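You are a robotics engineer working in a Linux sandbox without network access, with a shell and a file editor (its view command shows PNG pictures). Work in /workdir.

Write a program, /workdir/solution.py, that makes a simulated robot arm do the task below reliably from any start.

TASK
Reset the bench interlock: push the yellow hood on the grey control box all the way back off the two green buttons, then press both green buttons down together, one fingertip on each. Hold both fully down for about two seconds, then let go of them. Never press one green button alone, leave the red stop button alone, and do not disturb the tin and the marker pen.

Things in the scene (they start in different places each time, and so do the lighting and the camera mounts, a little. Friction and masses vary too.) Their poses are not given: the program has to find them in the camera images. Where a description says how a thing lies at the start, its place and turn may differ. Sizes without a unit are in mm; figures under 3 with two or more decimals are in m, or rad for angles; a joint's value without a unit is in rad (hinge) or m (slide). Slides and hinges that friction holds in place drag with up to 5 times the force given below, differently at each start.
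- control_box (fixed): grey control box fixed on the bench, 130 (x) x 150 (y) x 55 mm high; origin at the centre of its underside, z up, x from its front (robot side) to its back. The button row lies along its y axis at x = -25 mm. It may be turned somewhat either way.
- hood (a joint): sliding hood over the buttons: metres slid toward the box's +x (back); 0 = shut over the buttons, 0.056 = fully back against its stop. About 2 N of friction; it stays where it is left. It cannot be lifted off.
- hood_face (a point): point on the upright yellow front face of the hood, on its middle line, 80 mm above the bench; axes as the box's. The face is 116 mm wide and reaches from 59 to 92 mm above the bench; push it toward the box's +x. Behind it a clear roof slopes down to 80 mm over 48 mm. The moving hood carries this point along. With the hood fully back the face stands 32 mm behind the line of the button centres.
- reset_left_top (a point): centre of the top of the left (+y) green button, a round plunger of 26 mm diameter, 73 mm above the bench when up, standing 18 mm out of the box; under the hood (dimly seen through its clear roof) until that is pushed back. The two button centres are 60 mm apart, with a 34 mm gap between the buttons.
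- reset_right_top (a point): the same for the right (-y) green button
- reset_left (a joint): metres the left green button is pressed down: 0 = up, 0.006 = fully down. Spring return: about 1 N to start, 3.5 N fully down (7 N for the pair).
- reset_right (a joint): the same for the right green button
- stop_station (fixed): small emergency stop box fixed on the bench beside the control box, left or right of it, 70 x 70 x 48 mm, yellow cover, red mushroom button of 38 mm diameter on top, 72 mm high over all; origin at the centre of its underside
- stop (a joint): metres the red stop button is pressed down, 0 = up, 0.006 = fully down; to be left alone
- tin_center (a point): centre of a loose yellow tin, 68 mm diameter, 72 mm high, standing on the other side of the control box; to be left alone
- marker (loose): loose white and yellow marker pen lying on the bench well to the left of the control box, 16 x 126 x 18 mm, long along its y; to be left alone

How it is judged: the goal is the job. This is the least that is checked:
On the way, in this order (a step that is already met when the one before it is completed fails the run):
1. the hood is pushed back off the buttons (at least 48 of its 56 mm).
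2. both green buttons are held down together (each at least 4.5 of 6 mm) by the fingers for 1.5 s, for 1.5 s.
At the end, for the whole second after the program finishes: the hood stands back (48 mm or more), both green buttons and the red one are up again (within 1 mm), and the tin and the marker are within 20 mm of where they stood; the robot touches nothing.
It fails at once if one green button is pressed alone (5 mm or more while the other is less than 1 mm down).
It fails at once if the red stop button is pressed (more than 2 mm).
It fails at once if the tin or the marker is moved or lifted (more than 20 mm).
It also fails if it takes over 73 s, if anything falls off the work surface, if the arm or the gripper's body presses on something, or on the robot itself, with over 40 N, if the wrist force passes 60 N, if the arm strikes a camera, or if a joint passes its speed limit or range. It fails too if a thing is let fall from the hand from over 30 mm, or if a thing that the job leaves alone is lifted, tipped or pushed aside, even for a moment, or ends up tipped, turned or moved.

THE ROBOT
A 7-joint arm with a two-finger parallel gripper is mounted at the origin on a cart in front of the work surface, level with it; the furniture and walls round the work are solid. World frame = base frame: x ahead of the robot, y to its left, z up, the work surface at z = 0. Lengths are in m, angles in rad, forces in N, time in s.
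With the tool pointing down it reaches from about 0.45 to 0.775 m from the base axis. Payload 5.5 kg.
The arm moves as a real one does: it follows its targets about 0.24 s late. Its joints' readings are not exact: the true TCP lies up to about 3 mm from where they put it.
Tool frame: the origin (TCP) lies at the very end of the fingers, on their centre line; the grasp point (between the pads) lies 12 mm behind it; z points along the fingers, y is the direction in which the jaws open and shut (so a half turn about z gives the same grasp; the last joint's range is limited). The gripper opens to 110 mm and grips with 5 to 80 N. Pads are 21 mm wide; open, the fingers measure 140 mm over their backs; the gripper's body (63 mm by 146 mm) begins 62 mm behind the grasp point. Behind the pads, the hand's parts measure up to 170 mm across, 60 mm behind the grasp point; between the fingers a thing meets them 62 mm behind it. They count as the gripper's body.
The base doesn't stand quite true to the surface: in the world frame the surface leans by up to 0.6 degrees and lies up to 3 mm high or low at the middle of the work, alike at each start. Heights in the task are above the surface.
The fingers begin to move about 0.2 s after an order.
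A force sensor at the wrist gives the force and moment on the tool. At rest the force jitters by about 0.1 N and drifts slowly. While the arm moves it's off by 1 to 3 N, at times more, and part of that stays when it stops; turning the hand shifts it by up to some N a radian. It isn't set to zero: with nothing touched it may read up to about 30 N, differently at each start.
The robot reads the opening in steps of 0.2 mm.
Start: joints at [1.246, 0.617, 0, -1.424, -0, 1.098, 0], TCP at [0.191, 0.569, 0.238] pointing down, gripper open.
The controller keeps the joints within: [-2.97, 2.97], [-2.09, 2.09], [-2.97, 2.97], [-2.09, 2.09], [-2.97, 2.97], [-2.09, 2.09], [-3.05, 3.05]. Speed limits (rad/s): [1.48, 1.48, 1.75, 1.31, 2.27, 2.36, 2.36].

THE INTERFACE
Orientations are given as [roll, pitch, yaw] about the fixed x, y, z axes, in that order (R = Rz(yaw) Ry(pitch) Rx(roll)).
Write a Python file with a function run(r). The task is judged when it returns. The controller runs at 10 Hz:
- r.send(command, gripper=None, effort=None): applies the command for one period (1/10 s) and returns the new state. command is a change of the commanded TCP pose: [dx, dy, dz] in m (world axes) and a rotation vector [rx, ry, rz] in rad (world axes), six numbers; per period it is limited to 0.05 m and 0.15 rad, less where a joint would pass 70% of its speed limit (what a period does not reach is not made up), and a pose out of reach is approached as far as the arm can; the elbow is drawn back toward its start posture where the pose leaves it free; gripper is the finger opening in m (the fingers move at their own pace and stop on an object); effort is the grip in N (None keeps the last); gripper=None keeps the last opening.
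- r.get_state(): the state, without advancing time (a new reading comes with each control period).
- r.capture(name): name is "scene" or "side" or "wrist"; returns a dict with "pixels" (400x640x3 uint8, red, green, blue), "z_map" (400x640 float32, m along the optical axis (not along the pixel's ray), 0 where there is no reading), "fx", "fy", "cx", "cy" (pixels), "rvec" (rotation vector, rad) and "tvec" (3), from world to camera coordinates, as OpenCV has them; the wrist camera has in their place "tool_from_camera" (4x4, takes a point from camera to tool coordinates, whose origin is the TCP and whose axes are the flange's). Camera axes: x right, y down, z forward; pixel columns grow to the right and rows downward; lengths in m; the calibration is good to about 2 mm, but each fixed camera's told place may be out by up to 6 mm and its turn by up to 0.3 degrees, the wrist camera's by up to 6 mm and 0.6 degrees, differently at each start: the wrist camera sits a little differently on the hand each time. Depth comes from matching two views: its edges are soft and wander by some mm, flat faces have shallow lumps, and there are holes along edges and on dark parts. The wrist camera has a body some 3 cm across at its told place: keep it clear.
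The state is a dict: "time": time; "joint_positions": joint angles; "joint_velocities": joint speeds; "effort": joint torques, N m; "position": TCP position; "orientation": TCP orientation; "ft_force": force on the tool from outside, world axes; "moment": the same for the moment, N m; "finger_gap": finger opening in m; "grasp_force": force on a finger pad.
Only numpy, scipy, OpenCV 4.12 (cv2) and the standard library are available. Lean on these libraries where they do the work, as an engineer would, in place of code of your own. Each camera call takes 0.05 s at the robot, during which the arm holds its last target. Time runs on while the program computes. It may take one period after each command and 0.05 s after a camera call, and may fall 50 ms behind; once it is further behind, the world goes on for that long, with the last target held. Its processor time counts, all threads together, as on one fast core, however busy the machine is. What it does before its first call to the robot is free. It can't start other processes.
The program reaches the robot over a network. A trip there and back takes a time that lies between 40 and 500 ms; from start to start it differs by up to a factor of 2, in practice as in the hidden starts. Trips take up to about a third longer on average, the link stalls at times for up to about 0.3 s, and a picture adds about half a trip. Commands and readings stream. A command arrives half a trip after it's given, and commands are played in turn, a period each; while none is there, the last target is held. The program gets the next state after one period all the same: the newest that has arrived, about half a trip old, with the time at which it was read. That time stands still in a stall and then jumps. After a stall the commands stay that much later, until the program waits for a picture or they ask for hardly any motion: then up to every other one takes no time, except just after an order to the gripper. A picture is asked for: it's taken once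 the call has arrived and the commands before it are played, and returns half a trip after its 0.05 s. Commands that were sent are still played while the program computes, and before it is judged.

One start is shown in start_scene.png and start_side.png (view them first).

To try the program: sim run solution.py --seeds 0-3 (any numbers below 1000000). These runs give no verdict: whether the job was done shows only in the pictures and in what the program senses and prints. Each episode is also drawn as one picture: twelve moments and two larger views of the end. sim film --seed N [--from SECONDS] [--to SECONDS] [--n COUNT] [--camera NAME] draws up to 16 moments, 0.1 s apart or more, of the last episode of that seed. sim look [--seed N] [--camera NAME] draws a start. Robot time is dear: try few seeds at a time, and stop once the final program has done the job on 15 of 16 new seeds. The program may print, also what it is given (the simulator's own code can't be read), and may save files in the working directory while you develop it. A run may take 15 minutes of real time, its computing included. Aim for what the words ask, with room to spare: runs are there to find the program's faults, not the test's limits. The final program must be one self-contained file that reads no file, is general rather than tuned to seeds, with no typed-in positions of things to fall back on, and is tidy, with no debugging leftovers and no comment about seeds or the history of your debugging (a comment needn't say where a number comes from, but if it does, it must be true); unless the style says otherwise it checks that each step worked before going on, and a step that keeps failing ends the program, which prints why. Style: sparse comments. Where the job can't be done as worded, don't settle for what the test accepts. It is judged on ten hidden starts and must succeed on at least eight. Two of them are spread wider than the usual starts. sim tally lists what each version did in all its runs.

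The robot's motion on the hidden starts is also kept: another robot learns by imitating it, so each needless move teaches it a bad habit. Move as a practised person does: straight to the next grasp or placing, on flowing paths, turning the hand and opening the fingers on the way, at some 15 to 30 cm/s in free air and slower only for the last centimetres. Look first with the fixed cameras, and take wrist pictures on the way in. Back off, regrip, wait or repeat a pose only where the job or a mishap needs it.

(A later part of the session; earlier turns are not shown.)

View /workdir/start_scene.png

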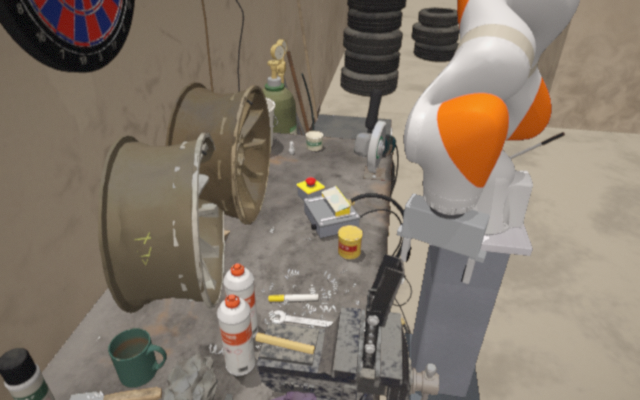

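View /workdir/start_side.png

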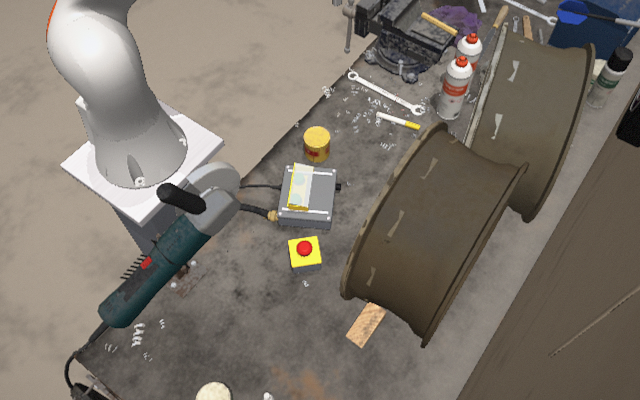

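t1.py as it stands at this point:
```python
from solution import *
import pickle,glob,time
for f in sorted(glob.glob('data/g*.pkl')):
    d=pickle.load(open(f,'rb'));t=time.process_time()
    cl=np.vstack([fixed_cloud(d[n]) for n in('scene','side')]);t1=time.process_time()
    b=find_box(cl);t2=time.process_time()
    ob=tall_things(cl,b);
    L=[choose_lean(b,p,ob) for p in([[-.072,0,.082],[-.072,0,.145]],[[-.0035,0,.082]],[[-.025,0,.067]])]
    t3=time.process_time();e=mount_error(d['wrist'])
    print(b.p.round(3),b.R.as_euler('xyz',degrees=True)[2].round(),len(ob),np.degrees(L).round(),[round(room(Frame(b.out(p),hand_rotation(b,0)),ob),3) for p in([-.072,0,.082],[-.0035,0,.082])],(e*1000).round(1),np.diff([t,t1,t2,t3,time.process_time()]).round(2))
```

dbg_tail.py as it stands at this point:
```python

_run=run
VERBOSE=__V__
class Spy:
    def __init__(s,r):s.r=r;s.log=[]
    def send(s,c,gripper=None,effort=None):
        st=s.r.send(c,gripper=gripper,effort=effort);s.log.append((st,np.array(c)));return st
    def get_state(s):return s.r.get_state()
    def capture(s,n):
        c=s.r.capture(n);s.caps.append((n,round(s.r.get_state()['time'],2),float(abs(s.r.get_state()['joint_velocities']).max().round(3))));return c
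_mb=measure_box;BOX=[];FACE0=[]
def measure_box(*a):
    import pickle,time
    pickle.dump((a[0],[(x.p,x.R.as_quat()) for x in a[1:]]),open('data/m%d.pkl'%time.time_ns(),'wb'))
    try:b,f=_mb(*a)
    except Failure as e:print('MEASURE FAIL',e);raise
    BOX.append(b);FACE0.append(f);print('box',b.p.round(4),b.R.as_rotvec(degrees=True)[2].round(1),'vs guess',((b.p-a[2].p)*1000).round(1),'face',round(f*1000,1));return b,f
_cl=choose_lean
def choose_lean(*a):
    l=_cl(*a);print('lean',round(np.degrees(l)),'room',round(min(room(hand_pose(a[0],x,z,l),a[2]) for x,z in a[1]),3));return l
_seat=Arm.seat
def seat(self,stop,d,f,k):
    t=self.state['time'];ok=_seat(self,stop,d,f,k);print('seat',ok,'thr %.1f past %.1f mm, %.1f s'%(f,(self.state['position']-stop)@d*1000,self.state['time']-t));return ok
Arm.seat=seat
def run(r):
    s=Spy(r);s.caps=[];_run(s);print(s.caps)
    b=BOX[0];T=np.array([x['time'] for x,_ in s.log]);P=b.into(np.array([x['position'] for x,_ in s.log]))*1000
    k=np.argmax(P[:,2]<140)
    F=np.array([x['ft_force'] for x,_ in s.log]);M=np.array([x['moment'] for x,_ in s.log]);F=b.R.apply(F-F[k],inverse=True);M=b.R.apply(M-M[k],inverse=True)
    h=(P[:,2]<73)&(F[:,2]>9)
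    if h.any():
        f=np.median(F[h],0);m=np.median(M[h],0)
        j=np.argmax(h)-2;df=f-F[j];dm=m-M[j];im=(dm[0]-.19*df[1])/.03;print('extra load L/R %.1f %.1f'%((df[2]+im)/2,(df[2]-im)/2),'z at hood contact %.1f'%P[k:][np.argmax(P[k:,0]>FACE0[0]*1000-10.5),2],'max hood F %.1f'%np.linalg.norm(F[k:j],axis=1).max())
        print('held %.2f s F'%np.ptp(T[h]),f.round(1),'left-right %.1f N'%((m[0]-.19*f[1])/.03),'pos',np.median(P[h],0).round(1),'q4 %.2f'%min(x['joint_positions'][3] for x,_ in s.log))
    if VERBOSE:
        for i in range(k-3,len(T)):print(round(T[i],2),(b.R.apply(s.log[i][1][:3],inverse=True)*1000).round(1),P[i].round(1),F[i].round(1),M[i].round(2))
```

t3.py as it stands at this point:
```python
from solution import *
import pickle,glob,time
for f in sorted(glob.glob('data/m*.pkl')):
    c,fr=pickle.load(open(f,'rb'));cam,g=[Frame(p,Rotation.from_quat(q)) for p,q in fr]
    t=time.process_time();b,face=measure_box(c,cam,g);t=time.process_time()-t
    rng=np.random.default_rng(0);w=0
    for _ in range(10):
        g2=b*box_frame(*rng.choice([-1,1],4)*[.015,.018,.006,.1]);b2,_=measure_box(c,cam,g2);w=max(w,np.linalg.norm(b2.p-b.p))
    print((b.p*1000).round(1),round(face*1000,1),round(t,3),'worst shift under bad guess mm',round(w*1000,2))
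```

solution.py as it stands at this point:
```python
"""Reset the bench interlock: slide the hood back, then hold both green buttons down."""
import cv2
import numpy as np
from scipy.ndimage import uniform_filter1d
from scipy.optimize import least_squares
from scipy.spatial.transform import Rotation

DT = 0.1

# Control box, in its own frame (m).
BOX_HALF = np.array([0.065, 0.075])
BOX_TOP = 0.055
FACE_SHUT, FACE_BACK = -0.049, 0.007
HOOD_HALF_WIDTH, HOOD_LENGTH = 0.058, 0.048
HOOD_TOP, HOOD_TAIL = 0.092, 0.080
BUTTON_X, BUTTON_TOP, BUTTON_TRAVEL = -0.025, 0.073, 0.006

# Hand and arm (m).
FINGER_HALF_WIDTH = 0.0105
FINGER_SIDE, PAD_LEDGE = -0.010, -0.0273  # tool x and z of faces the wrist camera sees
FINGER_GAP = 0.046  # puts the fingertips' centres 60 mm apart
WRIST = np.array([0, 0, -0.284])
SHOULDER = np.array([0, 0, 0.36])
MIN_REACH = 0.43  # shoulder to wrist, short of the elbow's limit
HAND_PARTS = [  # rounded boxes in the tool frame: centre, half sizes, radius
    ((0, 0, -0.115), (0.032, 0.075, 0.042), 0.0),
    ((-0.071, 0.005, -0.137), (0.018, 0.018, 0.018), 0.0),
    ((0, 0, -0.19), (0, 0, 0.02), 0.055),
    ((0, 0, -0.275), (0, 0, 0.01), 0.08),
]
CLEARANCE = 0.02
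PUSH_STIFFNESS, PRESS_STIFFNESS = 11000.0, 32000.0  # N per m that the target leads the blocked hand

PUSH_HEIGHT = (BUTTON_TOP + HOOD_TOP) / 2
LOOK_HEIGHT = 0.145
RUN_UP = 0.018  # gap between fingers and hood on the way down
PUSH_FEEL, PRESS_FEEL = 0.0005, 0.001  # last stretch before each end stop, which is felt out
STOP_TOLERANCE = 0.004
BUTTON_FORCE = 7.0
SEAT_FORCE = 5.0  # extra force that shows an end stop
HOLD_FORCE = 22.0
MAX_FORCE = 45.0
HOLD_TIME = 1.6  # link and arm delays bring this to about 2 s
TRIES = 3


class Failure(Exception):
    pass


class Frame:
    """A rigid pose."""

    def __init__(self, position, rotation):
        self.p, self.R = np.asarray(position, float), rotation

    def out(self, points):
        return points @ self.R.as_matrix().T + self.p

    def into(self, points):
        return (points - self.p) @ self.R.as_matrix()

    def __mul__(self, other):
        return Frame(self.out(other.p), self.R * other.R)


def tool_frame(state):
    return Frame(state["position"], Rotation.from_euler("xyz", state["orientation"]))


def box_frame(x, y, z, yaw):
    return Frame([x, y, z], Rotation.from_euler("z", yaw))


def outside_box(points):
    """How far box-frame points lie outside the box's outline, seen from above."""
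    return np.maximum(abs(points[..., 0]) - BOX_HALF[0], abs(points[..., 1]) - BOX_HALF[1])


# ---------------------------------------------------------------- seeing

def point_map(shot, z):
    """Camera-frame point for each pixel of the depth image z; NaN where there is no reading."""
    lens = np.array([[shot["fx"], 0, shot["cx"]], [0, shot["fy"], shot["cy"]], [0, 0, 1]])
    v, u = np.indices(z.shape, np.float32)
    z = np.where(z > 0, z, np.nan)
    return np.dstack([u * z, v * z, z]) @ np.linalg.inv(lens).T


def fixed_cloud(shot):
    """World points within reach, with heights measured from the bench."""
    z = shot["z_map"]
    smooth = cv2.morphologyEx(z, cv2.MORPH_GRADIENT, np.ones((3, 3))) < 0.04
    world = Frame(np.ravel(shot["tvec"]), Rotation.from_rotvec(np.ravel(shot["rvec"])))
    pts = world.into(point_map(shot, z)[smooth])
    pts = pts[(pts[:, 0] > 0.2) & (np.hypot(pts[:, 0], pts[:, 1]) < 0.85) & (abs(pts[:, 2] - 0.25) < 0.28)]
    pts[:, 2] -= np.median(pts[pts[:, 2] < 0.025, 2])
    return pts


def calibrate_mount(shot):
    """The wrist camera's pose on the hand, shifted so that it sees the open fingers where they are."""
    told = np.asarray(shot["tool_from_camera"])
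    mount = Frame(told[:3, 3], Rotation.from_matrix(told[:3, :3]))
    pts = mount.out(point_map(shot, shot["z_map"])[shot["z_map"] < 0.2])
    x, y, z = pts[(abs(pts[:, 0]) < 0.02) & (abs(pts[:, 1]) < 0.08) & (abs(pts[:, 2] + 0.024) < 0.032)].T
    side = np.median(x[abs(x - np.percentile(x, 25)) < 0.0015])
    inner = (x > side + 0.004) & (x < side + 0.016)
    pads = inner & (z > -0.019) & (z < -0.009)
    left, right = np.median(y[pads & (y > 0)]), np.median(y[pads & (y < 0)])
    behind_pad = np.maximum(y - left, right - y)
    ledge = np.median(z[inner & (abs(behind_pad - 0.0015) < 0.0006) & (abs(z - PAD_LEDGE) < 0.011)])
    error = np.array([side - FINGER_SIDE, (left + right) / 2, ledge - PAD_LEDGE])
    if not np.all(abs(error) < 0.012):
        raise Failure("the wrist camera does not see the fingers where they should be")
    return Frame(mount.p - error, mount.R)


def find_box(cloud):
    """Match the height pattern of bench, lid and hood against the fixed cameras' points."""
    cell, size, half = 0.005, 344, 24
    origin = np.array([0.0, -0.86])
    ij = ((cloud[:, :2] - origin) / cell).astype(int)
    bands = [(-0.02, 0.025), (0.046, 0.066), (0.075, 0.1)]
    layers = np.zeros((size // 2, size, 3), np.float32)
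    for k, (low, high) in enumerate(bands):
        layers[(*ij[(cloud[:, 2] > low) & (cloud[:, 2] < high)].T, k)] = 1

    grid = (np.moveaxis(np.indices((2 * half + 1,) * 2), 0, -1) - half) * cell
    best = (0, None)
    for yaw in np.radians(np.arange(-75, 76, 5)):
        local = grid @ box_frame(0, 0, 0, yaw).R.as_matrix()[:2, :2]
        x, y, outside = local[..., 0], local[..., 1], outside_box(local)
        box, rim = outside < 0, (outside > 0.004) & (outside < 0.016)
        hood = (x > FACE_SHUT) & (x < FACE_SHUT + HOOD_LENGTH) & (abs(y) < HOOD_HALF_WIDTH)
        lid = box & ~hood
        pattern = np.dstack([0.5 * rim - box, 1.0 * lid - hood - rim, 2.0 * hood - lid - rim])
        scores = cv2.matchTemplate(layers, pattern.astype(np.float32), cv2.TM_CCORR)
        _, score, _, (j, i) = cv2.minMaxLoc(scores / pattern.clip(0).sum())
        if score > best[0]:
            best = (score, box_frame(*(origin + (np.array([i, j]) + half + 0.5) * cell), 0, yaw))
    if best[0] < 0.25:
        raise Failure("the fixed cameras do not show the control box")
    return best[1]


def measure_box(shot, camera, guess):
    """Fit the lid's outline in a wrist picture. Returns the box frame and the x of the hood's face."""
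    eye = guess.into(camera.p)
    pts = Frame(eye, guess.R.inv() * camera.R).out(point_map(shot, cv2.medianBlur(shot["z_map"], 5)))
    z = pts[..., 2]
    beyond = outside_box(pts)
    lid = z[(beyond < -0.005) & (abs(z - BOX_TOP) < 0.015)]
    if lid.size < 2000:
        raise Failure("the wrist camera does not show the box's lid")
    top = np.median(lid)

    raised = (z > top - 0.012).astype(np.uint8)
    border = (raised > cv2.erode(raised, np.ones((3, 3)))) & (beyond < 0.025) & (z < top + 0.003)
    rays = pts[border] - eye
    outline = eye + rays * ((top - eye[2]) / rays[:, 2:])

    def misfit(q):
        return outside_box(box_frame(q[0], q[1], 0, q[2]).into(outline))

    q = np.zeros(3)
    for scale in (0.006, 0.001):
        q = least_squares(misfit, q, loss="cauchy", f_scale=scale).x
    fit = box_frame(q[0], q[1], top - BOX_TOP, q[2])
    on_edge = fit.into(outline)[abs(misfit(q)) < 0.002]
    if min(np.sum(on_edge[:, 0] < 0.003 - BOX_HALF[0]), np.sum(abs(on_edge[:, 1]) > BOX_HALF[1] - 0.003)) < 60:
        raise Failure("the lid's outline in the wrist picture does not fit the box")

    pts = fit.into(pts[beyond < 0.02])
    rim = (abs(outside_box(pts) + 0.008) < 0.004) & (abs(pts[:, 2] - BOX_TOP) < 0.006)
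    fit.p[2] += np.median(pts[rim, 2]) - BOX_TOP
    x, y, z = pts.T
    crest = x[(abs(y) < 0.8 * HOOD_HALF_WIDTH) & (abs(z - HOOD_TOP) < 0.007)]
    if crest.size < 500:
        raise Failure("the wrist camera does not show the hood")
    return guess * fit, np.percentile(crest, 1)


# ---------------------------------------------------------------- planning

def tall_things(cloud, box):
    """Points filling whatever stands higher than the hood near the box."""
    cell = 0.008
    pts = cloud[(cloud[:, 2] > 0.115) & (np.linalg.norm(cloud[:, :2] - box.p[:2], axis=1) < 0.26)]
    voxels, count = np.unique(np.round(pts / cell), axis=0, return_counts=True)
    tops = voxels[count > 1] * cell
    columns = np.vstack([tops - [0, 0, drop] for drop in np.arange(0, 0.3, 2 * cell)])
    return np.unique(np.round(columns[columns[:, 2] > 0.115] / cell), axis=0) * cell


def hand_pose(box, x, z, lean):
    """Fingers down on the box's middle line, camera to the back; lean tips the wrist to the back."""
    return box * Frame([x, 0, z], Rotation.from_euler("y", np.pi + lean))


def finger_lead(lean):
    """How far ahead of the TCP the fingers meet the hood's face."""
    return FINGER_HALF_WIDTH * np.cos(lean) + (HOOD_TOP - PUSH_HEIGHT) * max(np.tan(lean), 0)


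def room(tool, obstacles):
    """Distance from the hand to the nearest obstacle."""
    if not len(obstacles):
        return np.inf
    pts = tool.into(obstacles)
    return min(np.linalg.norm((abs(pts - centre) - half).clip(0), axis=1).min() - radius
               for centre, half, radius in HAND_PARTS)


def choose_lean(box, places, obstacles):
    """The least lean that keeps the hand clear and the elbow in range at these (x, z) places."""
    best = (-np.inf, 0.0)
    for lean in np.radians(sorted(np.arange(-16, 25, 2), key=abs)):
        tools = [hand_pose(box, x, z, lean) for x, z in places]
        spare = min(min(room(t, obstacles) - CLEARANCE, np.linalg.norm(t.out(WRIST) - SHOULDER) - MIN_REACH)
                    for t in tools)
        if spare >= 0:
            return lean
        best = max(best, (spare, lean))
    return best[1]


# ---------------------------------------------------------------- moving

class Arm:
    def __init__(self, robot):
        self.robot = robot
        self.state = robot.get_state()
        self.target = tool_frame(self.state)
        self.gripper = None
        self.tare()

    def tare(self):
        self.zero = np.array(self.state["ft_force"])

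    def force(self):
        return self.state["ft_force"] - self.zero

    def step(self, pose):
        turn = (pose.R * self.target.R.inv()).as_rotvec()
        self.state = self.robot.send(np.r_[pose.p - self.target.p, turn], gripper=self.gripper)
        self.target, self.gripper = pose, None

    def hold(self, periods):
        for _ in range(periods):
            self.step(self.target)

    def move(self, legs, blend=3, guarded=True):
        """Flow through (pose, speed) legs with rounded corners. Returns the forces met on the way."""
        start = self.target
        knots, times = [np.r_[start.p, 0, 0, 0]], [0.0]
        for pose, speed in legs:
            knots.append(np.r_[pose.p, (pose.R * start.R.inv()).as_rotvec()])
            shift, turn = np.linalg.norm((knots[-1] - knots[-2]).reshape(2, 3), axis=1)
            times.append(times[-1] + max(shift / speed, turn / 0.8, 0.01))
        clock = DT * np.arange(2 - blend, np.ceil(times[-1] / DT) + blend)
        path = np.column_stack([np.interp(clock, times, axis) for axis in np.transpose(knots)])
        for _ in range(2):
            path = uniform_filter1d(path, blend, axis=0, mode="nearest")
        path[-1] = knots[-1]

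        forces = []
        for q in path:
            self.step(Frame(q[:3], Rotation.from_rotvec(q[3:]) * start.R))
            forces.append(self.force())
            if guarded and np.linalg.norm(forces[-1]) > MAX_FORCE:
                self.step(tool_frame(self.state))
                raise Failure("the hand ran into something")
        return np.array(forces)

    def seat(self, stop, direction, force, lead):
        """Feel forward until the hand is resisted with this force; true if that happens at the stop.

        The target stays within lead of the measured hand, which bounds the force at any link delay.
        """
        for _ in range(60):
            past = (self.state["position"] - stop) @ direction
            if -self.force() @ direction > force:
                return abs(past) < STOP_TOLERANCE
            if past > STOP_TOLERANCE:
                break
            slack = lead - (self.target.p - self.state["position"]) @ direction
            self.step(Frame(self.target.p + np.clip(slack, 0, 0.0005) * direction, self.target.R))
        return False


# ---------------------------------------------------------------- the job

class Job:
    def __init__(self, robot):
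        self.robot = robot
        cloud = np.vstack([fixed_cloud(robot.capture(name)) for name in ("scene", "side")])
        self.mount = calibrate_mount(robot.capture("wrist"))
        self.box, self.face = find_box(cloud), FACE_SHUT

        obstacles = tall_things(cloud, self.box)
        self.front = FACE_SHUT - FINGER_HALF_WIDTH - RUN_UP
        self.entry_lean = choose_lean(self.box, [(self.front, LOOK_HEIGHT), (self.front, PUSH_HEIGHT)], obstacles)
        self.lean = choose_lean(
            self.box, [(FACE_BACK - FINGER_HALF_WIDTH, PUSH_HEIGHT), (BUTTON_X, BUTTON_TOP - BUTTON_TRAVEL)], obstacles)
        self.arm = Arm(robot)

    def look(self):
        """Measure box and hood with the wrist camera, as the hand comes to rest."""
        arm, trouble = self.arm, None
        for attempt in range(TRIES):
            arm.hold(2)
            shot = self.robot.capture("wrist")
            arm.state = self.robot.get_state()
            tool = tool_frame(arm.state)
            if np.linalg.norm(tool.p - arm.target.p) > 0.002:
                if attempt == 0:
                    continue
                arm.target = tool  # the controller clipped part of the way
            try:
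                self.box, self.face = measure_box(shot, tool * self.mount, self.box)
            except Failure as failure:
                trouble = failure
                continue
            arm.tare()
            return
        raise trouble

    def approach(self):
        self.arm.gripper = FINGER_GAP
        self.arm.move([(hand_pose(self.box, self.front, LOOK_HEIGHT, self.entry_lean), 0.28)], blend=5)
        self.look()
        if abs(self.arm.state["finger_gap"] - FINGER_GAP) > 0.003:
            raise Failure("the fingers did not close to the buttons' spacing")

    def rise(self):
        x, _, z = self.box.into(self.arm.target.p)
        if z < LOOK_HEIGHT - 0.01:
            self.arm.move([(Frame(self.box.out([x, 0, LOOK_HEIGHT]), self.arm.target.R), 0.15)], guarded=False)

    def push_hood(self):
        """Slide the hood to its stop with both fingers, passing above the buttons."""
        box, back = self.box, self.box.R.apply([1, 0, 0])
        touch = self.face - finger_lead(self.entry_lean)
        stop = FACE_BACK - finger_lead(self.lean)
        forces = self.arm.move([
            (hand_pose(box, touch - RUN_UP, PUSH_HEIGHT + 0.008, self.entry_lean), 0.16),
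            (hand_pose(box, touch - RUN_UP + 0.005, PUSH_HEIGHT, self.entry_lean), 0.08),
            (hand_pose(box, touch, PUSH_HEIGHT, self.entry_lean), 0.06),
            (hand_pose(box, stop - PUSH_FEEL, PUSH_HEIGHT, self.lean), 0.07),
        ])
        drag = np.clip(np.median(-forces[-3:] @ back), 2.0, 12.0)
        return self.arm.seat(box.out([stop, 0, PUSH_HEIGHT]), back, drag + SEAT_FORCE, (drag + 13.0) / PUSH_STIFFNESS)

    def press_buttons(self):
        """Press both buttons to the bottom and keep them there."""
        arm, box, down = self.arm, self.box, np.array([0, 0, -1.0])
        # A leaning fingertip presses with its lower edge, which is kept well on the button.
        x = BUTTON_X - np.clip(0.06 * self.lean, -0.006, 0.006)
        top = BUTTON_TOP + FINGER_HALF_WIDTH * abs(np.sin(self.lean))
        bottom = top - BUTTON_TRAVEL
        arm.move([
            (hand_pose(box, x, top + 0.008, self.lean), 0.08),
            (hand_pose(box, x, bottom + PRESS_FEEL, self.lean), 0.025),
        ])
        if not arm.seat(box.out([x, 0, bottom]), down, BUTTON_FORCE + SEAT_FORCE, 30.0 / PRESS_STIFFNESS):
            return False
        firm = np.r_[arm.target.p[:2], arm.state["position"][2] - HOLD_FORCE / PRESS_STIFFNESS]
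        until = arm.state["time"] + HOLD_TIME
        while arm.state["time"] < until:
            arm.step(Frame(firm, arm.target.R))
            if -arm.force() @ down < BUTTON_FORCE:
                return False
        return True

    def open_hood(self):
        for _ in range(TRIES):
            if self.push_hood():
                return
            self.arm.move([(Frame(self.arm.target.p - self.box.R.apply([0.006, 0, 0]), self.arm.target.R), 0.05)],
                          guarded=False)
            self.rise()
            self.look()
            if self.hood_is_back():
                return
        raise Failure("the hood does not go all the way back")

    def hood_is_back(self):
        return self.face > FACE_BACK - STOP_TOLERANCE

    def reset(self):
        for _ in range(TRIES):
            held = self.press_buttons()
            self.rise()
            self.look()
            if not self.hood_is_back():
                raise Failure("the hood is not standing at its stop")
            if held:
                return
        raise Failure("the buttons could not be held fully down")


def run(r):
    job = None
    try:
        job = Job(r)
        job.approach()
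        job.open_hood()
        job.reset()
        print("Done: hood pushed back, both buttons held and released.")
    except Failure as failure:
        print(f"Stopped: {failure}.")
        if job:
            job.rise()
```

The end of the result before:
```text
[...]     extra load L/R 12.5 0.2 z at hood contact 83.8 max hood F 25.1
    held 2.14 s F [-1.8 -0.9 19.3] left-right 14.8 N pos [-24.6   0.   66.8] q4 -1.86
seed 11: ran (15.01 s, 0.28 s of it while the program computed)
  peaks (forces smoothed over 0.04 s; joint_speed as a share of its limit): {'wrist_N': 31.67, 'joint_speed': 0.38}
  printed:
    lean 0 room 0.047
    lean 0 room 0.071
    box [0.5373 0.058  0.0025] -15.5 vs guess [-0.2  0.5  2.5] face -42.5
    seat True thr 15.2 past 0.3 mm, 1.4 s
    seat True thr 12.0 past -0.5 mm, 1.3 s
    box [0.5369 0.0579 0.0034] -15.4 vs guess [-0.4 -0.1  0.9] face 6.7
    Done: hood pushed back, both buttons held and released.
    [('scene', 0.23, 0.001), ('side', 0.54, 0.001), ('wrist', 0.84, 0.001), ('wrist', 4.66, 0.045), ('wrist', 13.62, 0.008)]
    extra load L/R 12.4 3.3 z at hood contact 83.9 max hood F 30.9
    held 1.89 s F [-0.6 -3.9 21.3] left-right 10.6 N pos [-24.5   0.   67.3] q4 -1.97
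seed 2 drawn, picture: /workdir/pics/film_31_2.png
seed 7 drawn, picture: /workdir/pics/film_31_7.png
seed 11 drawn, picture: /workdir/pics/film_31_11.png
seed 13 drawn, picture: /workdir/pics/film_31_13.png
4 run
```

```bash
cd /workdir; sed -i 's/HOLD_FORCE = 22.0/HOLD_FORCE = 28.0/; s/for _ in range(60):/for _ in range(80):/' solution.py
cat > t4.py <<'E'
from solution import *
import pickle,glob
from scipy.spatial.transform import Slerp
d=pickle.load(open(sorted(glob.glob('data/g*.pkl'))[0],'rb'))
cl=np.vstack([fixed_cloud(d[n]) for n in('scene','side')]);S=tool_frame(d['state'])
allob=np.vstack([tall_things(cl,box_frame(x,y,0,0)) for x,y in((.55,.2),(.5,-.05),(.55,.6),(.45,.85))]);allob=allob[(allob[:,0]>.3)|(allob[:,1]>.68)]
for yaw in(-45,-20,0,20,45):
  print('yaw',yaw,' entry lean/work lean/min room mm/min reach mm')
  for x in(.45,.48,.52,.58,.61):
    o=[]
    for y in(.02,.05,.1,.2,.33):
        b=box_frame(x,y,0,np.radians(yaw));ob=tall_things(cl,b);fr=FACE_SHUT-FINGER_HALF_WIDTH-RUN_UP
        l1=choose_lean(b,[(fr,LOOK_HEIGHT),(fr,PUSH_HEIGHT)],ob);l2=choose_lean(b,[(-.0035,PUSH_HEIGHT),(BUTTON_X,.067)],ob)
        K=[S,hand_pose(b,fr,LOOK_HEIGHT,l1),hand_pose(b,fr,PUSH_HEIGHT,l1),hand_pose(b,-.0035,PUSH_HEIGHT,l2),hand_pose(b,BUTTON_X,.067,l2),hand_pose(b,BUTTON_X,.145,l2)]
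        T=[]
        for i,(a,c) in enumerate(zip(K,K[1:])):
            sl=Slerp([0,1],Rotation.concatenate([a.R,c.R]));T+=[Frame(a.p+(c.p-a.p)*u,sl(u)) for u in np.linspace(0,1,12 if i==0 else 3)[1:]]
        o.append('%3d/%3d/%3d/%3d'%(round(np.degrees(l1)),round(np.degrees(l2)),min(room(t,allob) for t in T)*1000,min(np.linalg.norm(t.out(WRIST)-SHOULDER) for t in T)*1000))
    print(x,' | '.join(o))
E
python3 t4.py
```

```bash
cd /workdir; sim film --seed 2 --from 5 --to 15 --n 12 --camera side; sim film --seed 13 --from 4.5 --to 14 --n 12 --camera wrist
```

```text
yaw -45  entry lean/work lean/min room mm/min reach mm
0.45  24/ 24/  0/458 |  24/ 24/  7/465 |   4/  0/ 42/432 |   0/  0/ 71/470 |   0/  0/ 61/551
0.48  24/ 24/ 12/478 |   0/  0/ 28/435 |   0/  0/ 63/452 |   0/  0/ 70/495 |   0/  0/ 60/573
0.52   0/  0/ 35/452 |   0/  0/ 56/463 |   0/  0/ 76/482 |   0/  0/ 68/526 |   0/  0/ 58/589
0.58   0/  0/ 46/488 |   0/  0/ 46/498 |   0/  0/ 46/516 |   0/  0/ 38/556 |   0/  0/ 39/604
0.61   0/ -2/ 22/503 |   0/ -2/ 20/513 |   0/ -2/ 20/530 |   0/ -8/ 21/567 |   0/ -8/ 21/609
yaw -20  entry lean/work lean/min room mm/min reach mm
0.45  24/ 24/  0/458 |  24/ 22/  0/467 |  10/  0/ 22/437 |   0/  0/ 75/440 |   0/  0/ 64/519
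0.48  24/ 24/  0/478 |  24/  0/ 14/460 |   2/  0/ 32/434 |   0/  0/ 73/465 |   0/  0/ 63/541
0.52  24/  0/ 16/497 |   0/  0/ 25/442 |   0/  0/ 52/458 |   0/  0/ 72/501 |   0/  0/ 61/568
0.58   0/  0/ 35/469 |   0/  0/ 35/479 |   0/  0/ 36/496 |   0/  0/ 27/536 |   0/  0/ 20/590
0.61   0/ -8/ 22/485 |   0/ -8/ 22/494 |   0/ -8/ 23/512 |   0/-10/ 20/549 |   0/-12/ 23/598
yaw 0  entry lean/work lean/min room mm/min reach mm
0.45  24/ 24/  0/456 |  24/ 24/  0/465 |  24/  0/ 13/436 |   2/  0/ 77/431 |   0/  0/ 67/497
0.48  24/ 10/  0/475 |  24/  4/  3/477 |   8/  0/ 21/447 |   0/  0/ 76/449 |   0/  0/ 66/520
0.52  20/  0/ 21/485 |  14/  0/ 22/477 |   0/  0/ 45/446 |   0/  0/ 75/485 |   0/  0/ 64/551
0.58   0/  0/ 38/458 |   0/  0/ 38/467 |   0/  0/ 38/484 |   0/  0/ 30/522 |   0/  0/ 22/578
0.61   0/ -6/ 21/474 |   0/ -6/ 21/483 |   0/ -6/ 21/500 |   0/-10/ 22/537 |   0/-10/ 20/588
yaw 20  entry lean/work lean/min room mm/min reach mm
0.45  24/ 18/  0/453 |  24/ 10/  0/462 |  18/  0/ 20/436 |   4/  0/ 66/434 |   0/  0/ 69/484
0.48  24/  0/  6/456 |  24/  0/ 16/458 |   6/  0/ 21/435 |   0/  0/ 78/442 |   0/  0/ 68/507
0.52   8/  0/ 21/445 |   0/  0/ 21/425 |   0/  0/ 42/441 |   0/  0/ 77/477 |   0/  0/ 66/539
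0.58   0/  0/ 39/453 |   0/  0/ 39/462 |   0/  0/ 39/478 |   0/  0/ 31/514 |   0/  0/ 30/569
0.61   0/ -6/ 21/469 |   0/ -6/ 21/478 |   0/ -6/ 21/493 |   0/-10/ 23/529 |   0/-10/ 22/579
yaw 45  entry lean/work lean/min room mm/min reach mm
0.45  24/ 14/  0/448 |  24/  2/  5/441 |  10/  0/ 21/429 |   2/  0/ 81/430 |   0/  0/ 70/481
0.48  24/  0/ 10/462 |  20/  0/ 20/463 |   2/  0/ 27/423 |   0/  0/ 80/449 |   0/  0/ 69/506
0.52  12/  0/ 22/455 |   0/  0/ 27/429 |   0/  0/ 57/443 |   0/  0/ 79/478 |   0/  0/ 68/536
0.58   0/  0/ 46/455 |   0/  0/ 46/463 |   0/  0/ 46/478 |   0/  0/ 38/512 |   0/  0/ 42/564
0.61   0/ -2/ 23/470 |   0/ -2/ 22/479 |   0/ -2/ 22/494 |   0/ -4/ 21/527 |   0/ -8/ 20/575
```

```text
picture: /workdir/pics/part_0_2.png
picture: /workdir/pics/part_1_13.png
```

View /workdir/pics/part_0_2.png

View /workdir/pics/part_1_13.png

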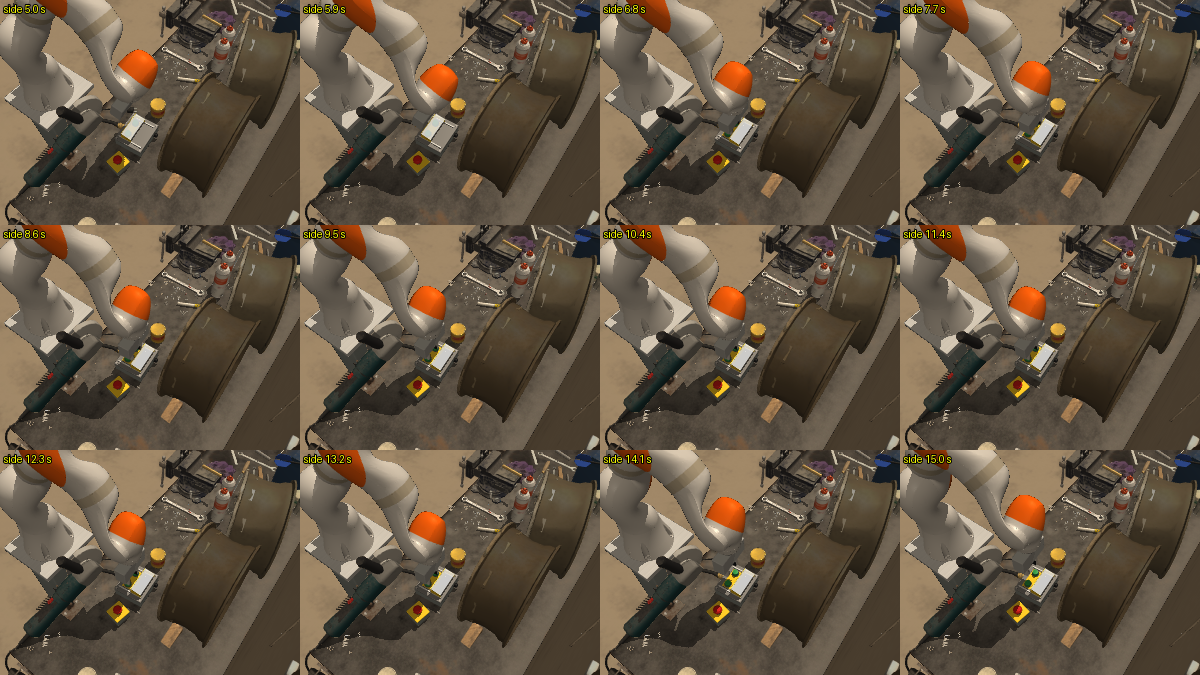

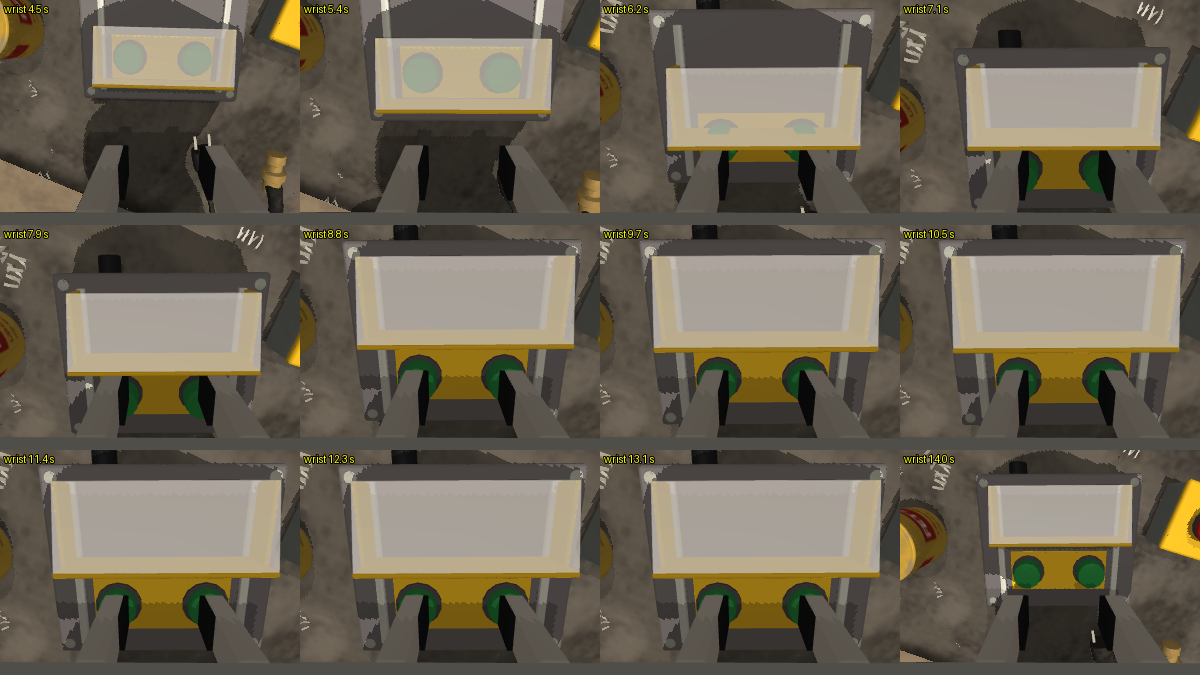

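```bash
cd /workdir; python3 - <<'E'
s=open('solution.py').read()
def rep(a,b):
    global s
    assert a in s,a
    s=s.replace(a,b)
a=s.index("def hand_pose");b=s.index("def finger_lead")
s=s[:a]+'''def hand_pose(box, x, z, lean, side=0.0):
    """Fingers down, jaws along the button row, camera to the back; lean tips the wrist to the back."""
    return box * Frame([x, side, z], Rotation.from_euler("y", np.pi + lean))


'''+s[b:]
a=s.index("def choose_lean");b=s.index("\n\n# ---------------------------------------------------------------- moving")
s=s[:a]+'''def choose_stance(box, places, obstacles, sides=(0.0,)):
    """The least lean and side shift that keep the hand clear and the elbow in range at these (x, z) places."""
    stances = product(np.radians(np.arange(-16, 25, 2)), sides)
    best = (-np.inf, None)
    for stance in sorted(stances, key=lambda s: abs(s[0]) + 5 * abs(s[1])):
        tools = [hand_pose(box, x, z, *stance) for x, z in places]
        spare = min(min(room(t, obstacles) - CLEARANCE, np.linalg.norm(t.out(WRIST) - SHOULDER) - MIN_REACH)
                    for t in tools)
        if spare >= 0:
            return stance
        best = max(best, (spare, stance))
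    return best[1]
'''+s[b:]
rep("import cv2\n","from itertools import product\n\nimport cv2\n")
a=s.index("        self.front = FACE");b=s.index("        self.arm = Arm(robot)")
s=s[:a]+'''        self.entry_lean, self.side = choose_stance(
            self.box, [(LOOK_X, LOOK_HEIGHT), (LOOK_X, PUSH_HEIGHT)], obstacles, PUSH_SIDES)
        self.lean, _ = choose_stance(
            self.box, [(FACE_BACK - FINGER_HALF_WIDTH, PUSH_HEIGHT), (BUTTON_X, BUTTON_TOP - BUTTON_TRAVEL)], obstacles)
'''+s[b:]
rep("self.front, LOOK_HEIGHT, self.entry_lean)","LOOK_X, LOOK_HEIGHT, self.entry_lean, self.side)")
rep("LOOK_HEIGHT = 0.145\nRUN_UP = 0.018  # gap between fingers and hood on the way down\n","PUSH_SIDES = (0.0, 0.012, -0.012, 0.024, -0.024)  # both fingers stay on the face\nRUN_UP = 0.018  # gap between fingers and hood on the way down\nLOOK_X, LOOK_HEIGHT = FACE_SHUT - FINGER_HALF_WIDTH - RUN_UP, 0.145\n")
rep('''        forces = self.arm.move([
''','''        entry = (self.entry_lean, self.side)
        forces = self.arm.move([
''')
rep("0.008, self.entry_lean)","0.008, *entry)");rep("PUSH_HEIGHT, self.entry_lean)","PUSH_HEIGHT, *entry)")
rep("stop - PUSH_FEEL, PUSH_HEIGHT, self.lean)","stop - PUSH_FEEL, PUSH_HEIGHT, self.lean, self.side)")
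rep('''        return self.arm.seat(box.out([stop, 0, PUSH_HEIGHT]), back, drag + SEAT_FORCE, (drag + 13.0) / PUSH_STIFFNESS)''','''        lead = (drag + SEAT_FORCE + 8.0) / PUSH_STIFFNESS
        return self.arm.seat(box.out([stop, self.side, PUSH_HEIGHT]), back, drag + SEAT_FORCE, lead)''')
rep("30.0 / PRESS_STIFFNESS)","lead)")
rep("        if not arm.seat(","        lead = HOLD_FORCE / PRESS_STIFFNESS\n        if not arm.seat(")
rep("[2] - HOLD_FORCE / PRESS_STIFFNESS]","[2] - lead]")
rep('''        x, _, z = self.box.into(self.arm.target.p)
        if z < LOOK_HEIGHT - 0.01:
            self.arm.move([(Frame(self.box.out([x, 0, LOOK_HEIGHT]), self.arm.target.R), 0.15)], guarded=False)
''','''        climb = LOOK_HEIGHT - self.box.into(self.arm.target.p)[2]
        if climb > 0.01:
            self.arm.withdraw([0, 0, climb], 0.15)
''')
rep('''            self.arm.move([(Frame(self.arm.target.p - self.box.R.apply([0.006, 0, 0]), self.arm.target.R), 0.05)],
                          guarded=False)
''','''            self.arm.withdraw(self.box.R.apply([-0.006, 0, 0]), 0.05)
''')
rep('''    def seat(self''','''    def withdraw(self, shift, speed):
        self.move([(Frame(self.target.p + shift, self.target.R), speed)], guarded=False)

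    def seat(self''')
open('solution.py','w').write(s)
s=open('dbg_tail.py').read()
a=s.index("_cl=");b=s.index("_seat=")
s=s[:a]+'''_cl=choose_stance
def choose_stance(*a):
    l=_cl(*a);print('lean',round(np.degrees(l[0])),l[1],'room',round(min(room(hand_pose(a[0],x,z,*l),a[2]) for x,z in a[1]),3),end='; ');return l
'''+s[b:]
rep("print(s.caps)","print('pictures',len(s.caps))")
open('dbg_tail.py','w').write(s)
s=open('t4.py').read()
rep("l1=choose_lean(b,[(fr,LOOK_HEIGHT),(fr,PUSH_HEIGHT)],ob);l2=choose_lean(","l1,sd=choose_stance(b,[(fr,LOOK_HEIGHT),(fr,PUSH_HEIGHT)],ob,PUSH_SIDES);l2,_=choose_stance(")
rep(",l1),hand",",l1,sd),hand");rep("PUSH_HEIGHT,l2)","PUSH_HEIGHT,l2,sd)");rep("(.45,.48,.52,.58,.61)","(.45,.47,.49,.52)");rep("(.02,.05,.1,.2,.33)","(.02,.045,.07,.1)");rep("(-45,-20,0,20,45)","(-20,0,20)")
open('t4.py','w').write(s)
E
python3 t4.py
cat > t5.py <<'E'
from solution import *
import pickle,glob
for f in sorted(glob.glob('data/m*.pkl'))[-4:]:
    c,fr=pickle.load(open(f,'rb'));cam,g=[Frame(p,Rotation.from_quat(q)) for p,q in fr]
    b,face=measure_box(c,cam,g)
    if face<0:continue
    P=b.into(cam.out(point_map(c,c['z_map']))).reshape(-1,3)*1000;P=P[(P[:,2]<80)&(P[:,0]>-25)]
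    for y in(30,-30):
        r=np.hypot(P[:,0]+25,P[:,1]-y);print([round(float(np.median(P[abs(r-k)<.7,2])),1) for k in(3,8,11,13,14,15,16,17,19,22)])
E
python3 t5.py
```

```text
yaw -20  entry lean/work lean/min room mm/min reach mm
0.45  24/ 24/  0/470 |  24/ 24/  1/478 |  24/ 14/ 18/486 |  10/  0/ 22/437
0.47  24/ 24/  8/483 |  24/ 24/ 19/491 |   2/  0/ 25/430 |   4/  0/ 29/432
0.49  22/ 20/ 20/490 |   8/  0/ 20/458 |   0/  0/ 21/433 |   0/  0/ 36/435
0.52   0/  0/ 29/444 |   0/  0/ 23/440 |   0/  0/ 34/448 |   0/  0/ 52/458
yaw 0  entry lean/work lean/min room mm/min reach mm
0.45  24/ 24/  0/463 |  24/ 24/  5/471 |  24/ 12/ 12/480 |  18/  0/ 21/436
0.47  24/ 18/  0/476 |  24/ 12/ 13/484 |  18/  0/ 19/450 |   4/  0/ 21/430
0.49  24/  4/  5/485 |  22/  0/ 20/467 |   6/  0/ 20/441 |   2/  0/ 22/432
0.52  20/  0/ 21/485 |   0/  0/ 20/436 |   0/  0/ 21/436 |   0/  0/ 45/446
yaw 20  entry lean/work lean/min room mm/min reach mm
0.45  24/ 18/  0/454 |  24/ 12/  0/463 |  24/  2/ 16/440 |  18/  0/ 20/436
0.47  24/  4/  0/465 |  24/  0/  7/448 |  20/  0/ 20/450 |   6/  0/ 25/429
0.49  24/  0/ 15/466 |  22/  0/ 21/468 |  14/  0/ 21/461 |   2/  0/ 22/426
0.52   8/  0/ 21/445 |   0/  0/ 20/423 |   0/  0/ 28/431 |   0/  0/ 42/441
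[73.9, 73.8, 72.2, 59.7, 58.9, 57.8, 56.8, 56.3, 56.0, 55.7]
[73.9, 73.9, 72.7, 60.6, 58.8, 58.1, 56.7, 56.3, 56.2, 55.5]
[73.9, 74.0, 73.1, 62.5, 59.0, 58.2, 57.0, 56.5, 56.3, 55.9]
[74.0, 73.9, 73.2, 62.4, 58.9, 58.0, 57.0, 56.4, 56.2, 55.9]
[73.9, 73.9, 73.0, 60.2, 58.6, 57.6, 56.7, 56.4, 56.0, 55.5]
[73.9, 74.0, 73.5, 62.7, 59.0, 58.2, 57.0, 56.5, 56.3, 55.9]
[74.1, 73.9, 73.5, 64.2, 59.2, 58.1, 57.1, 56.5, 56.3, 55.7]
[73.9, 73.9, 73.2, 64.7, 59.1, 58.3, 57.0, 56.3, 56.0, 55.7]
```

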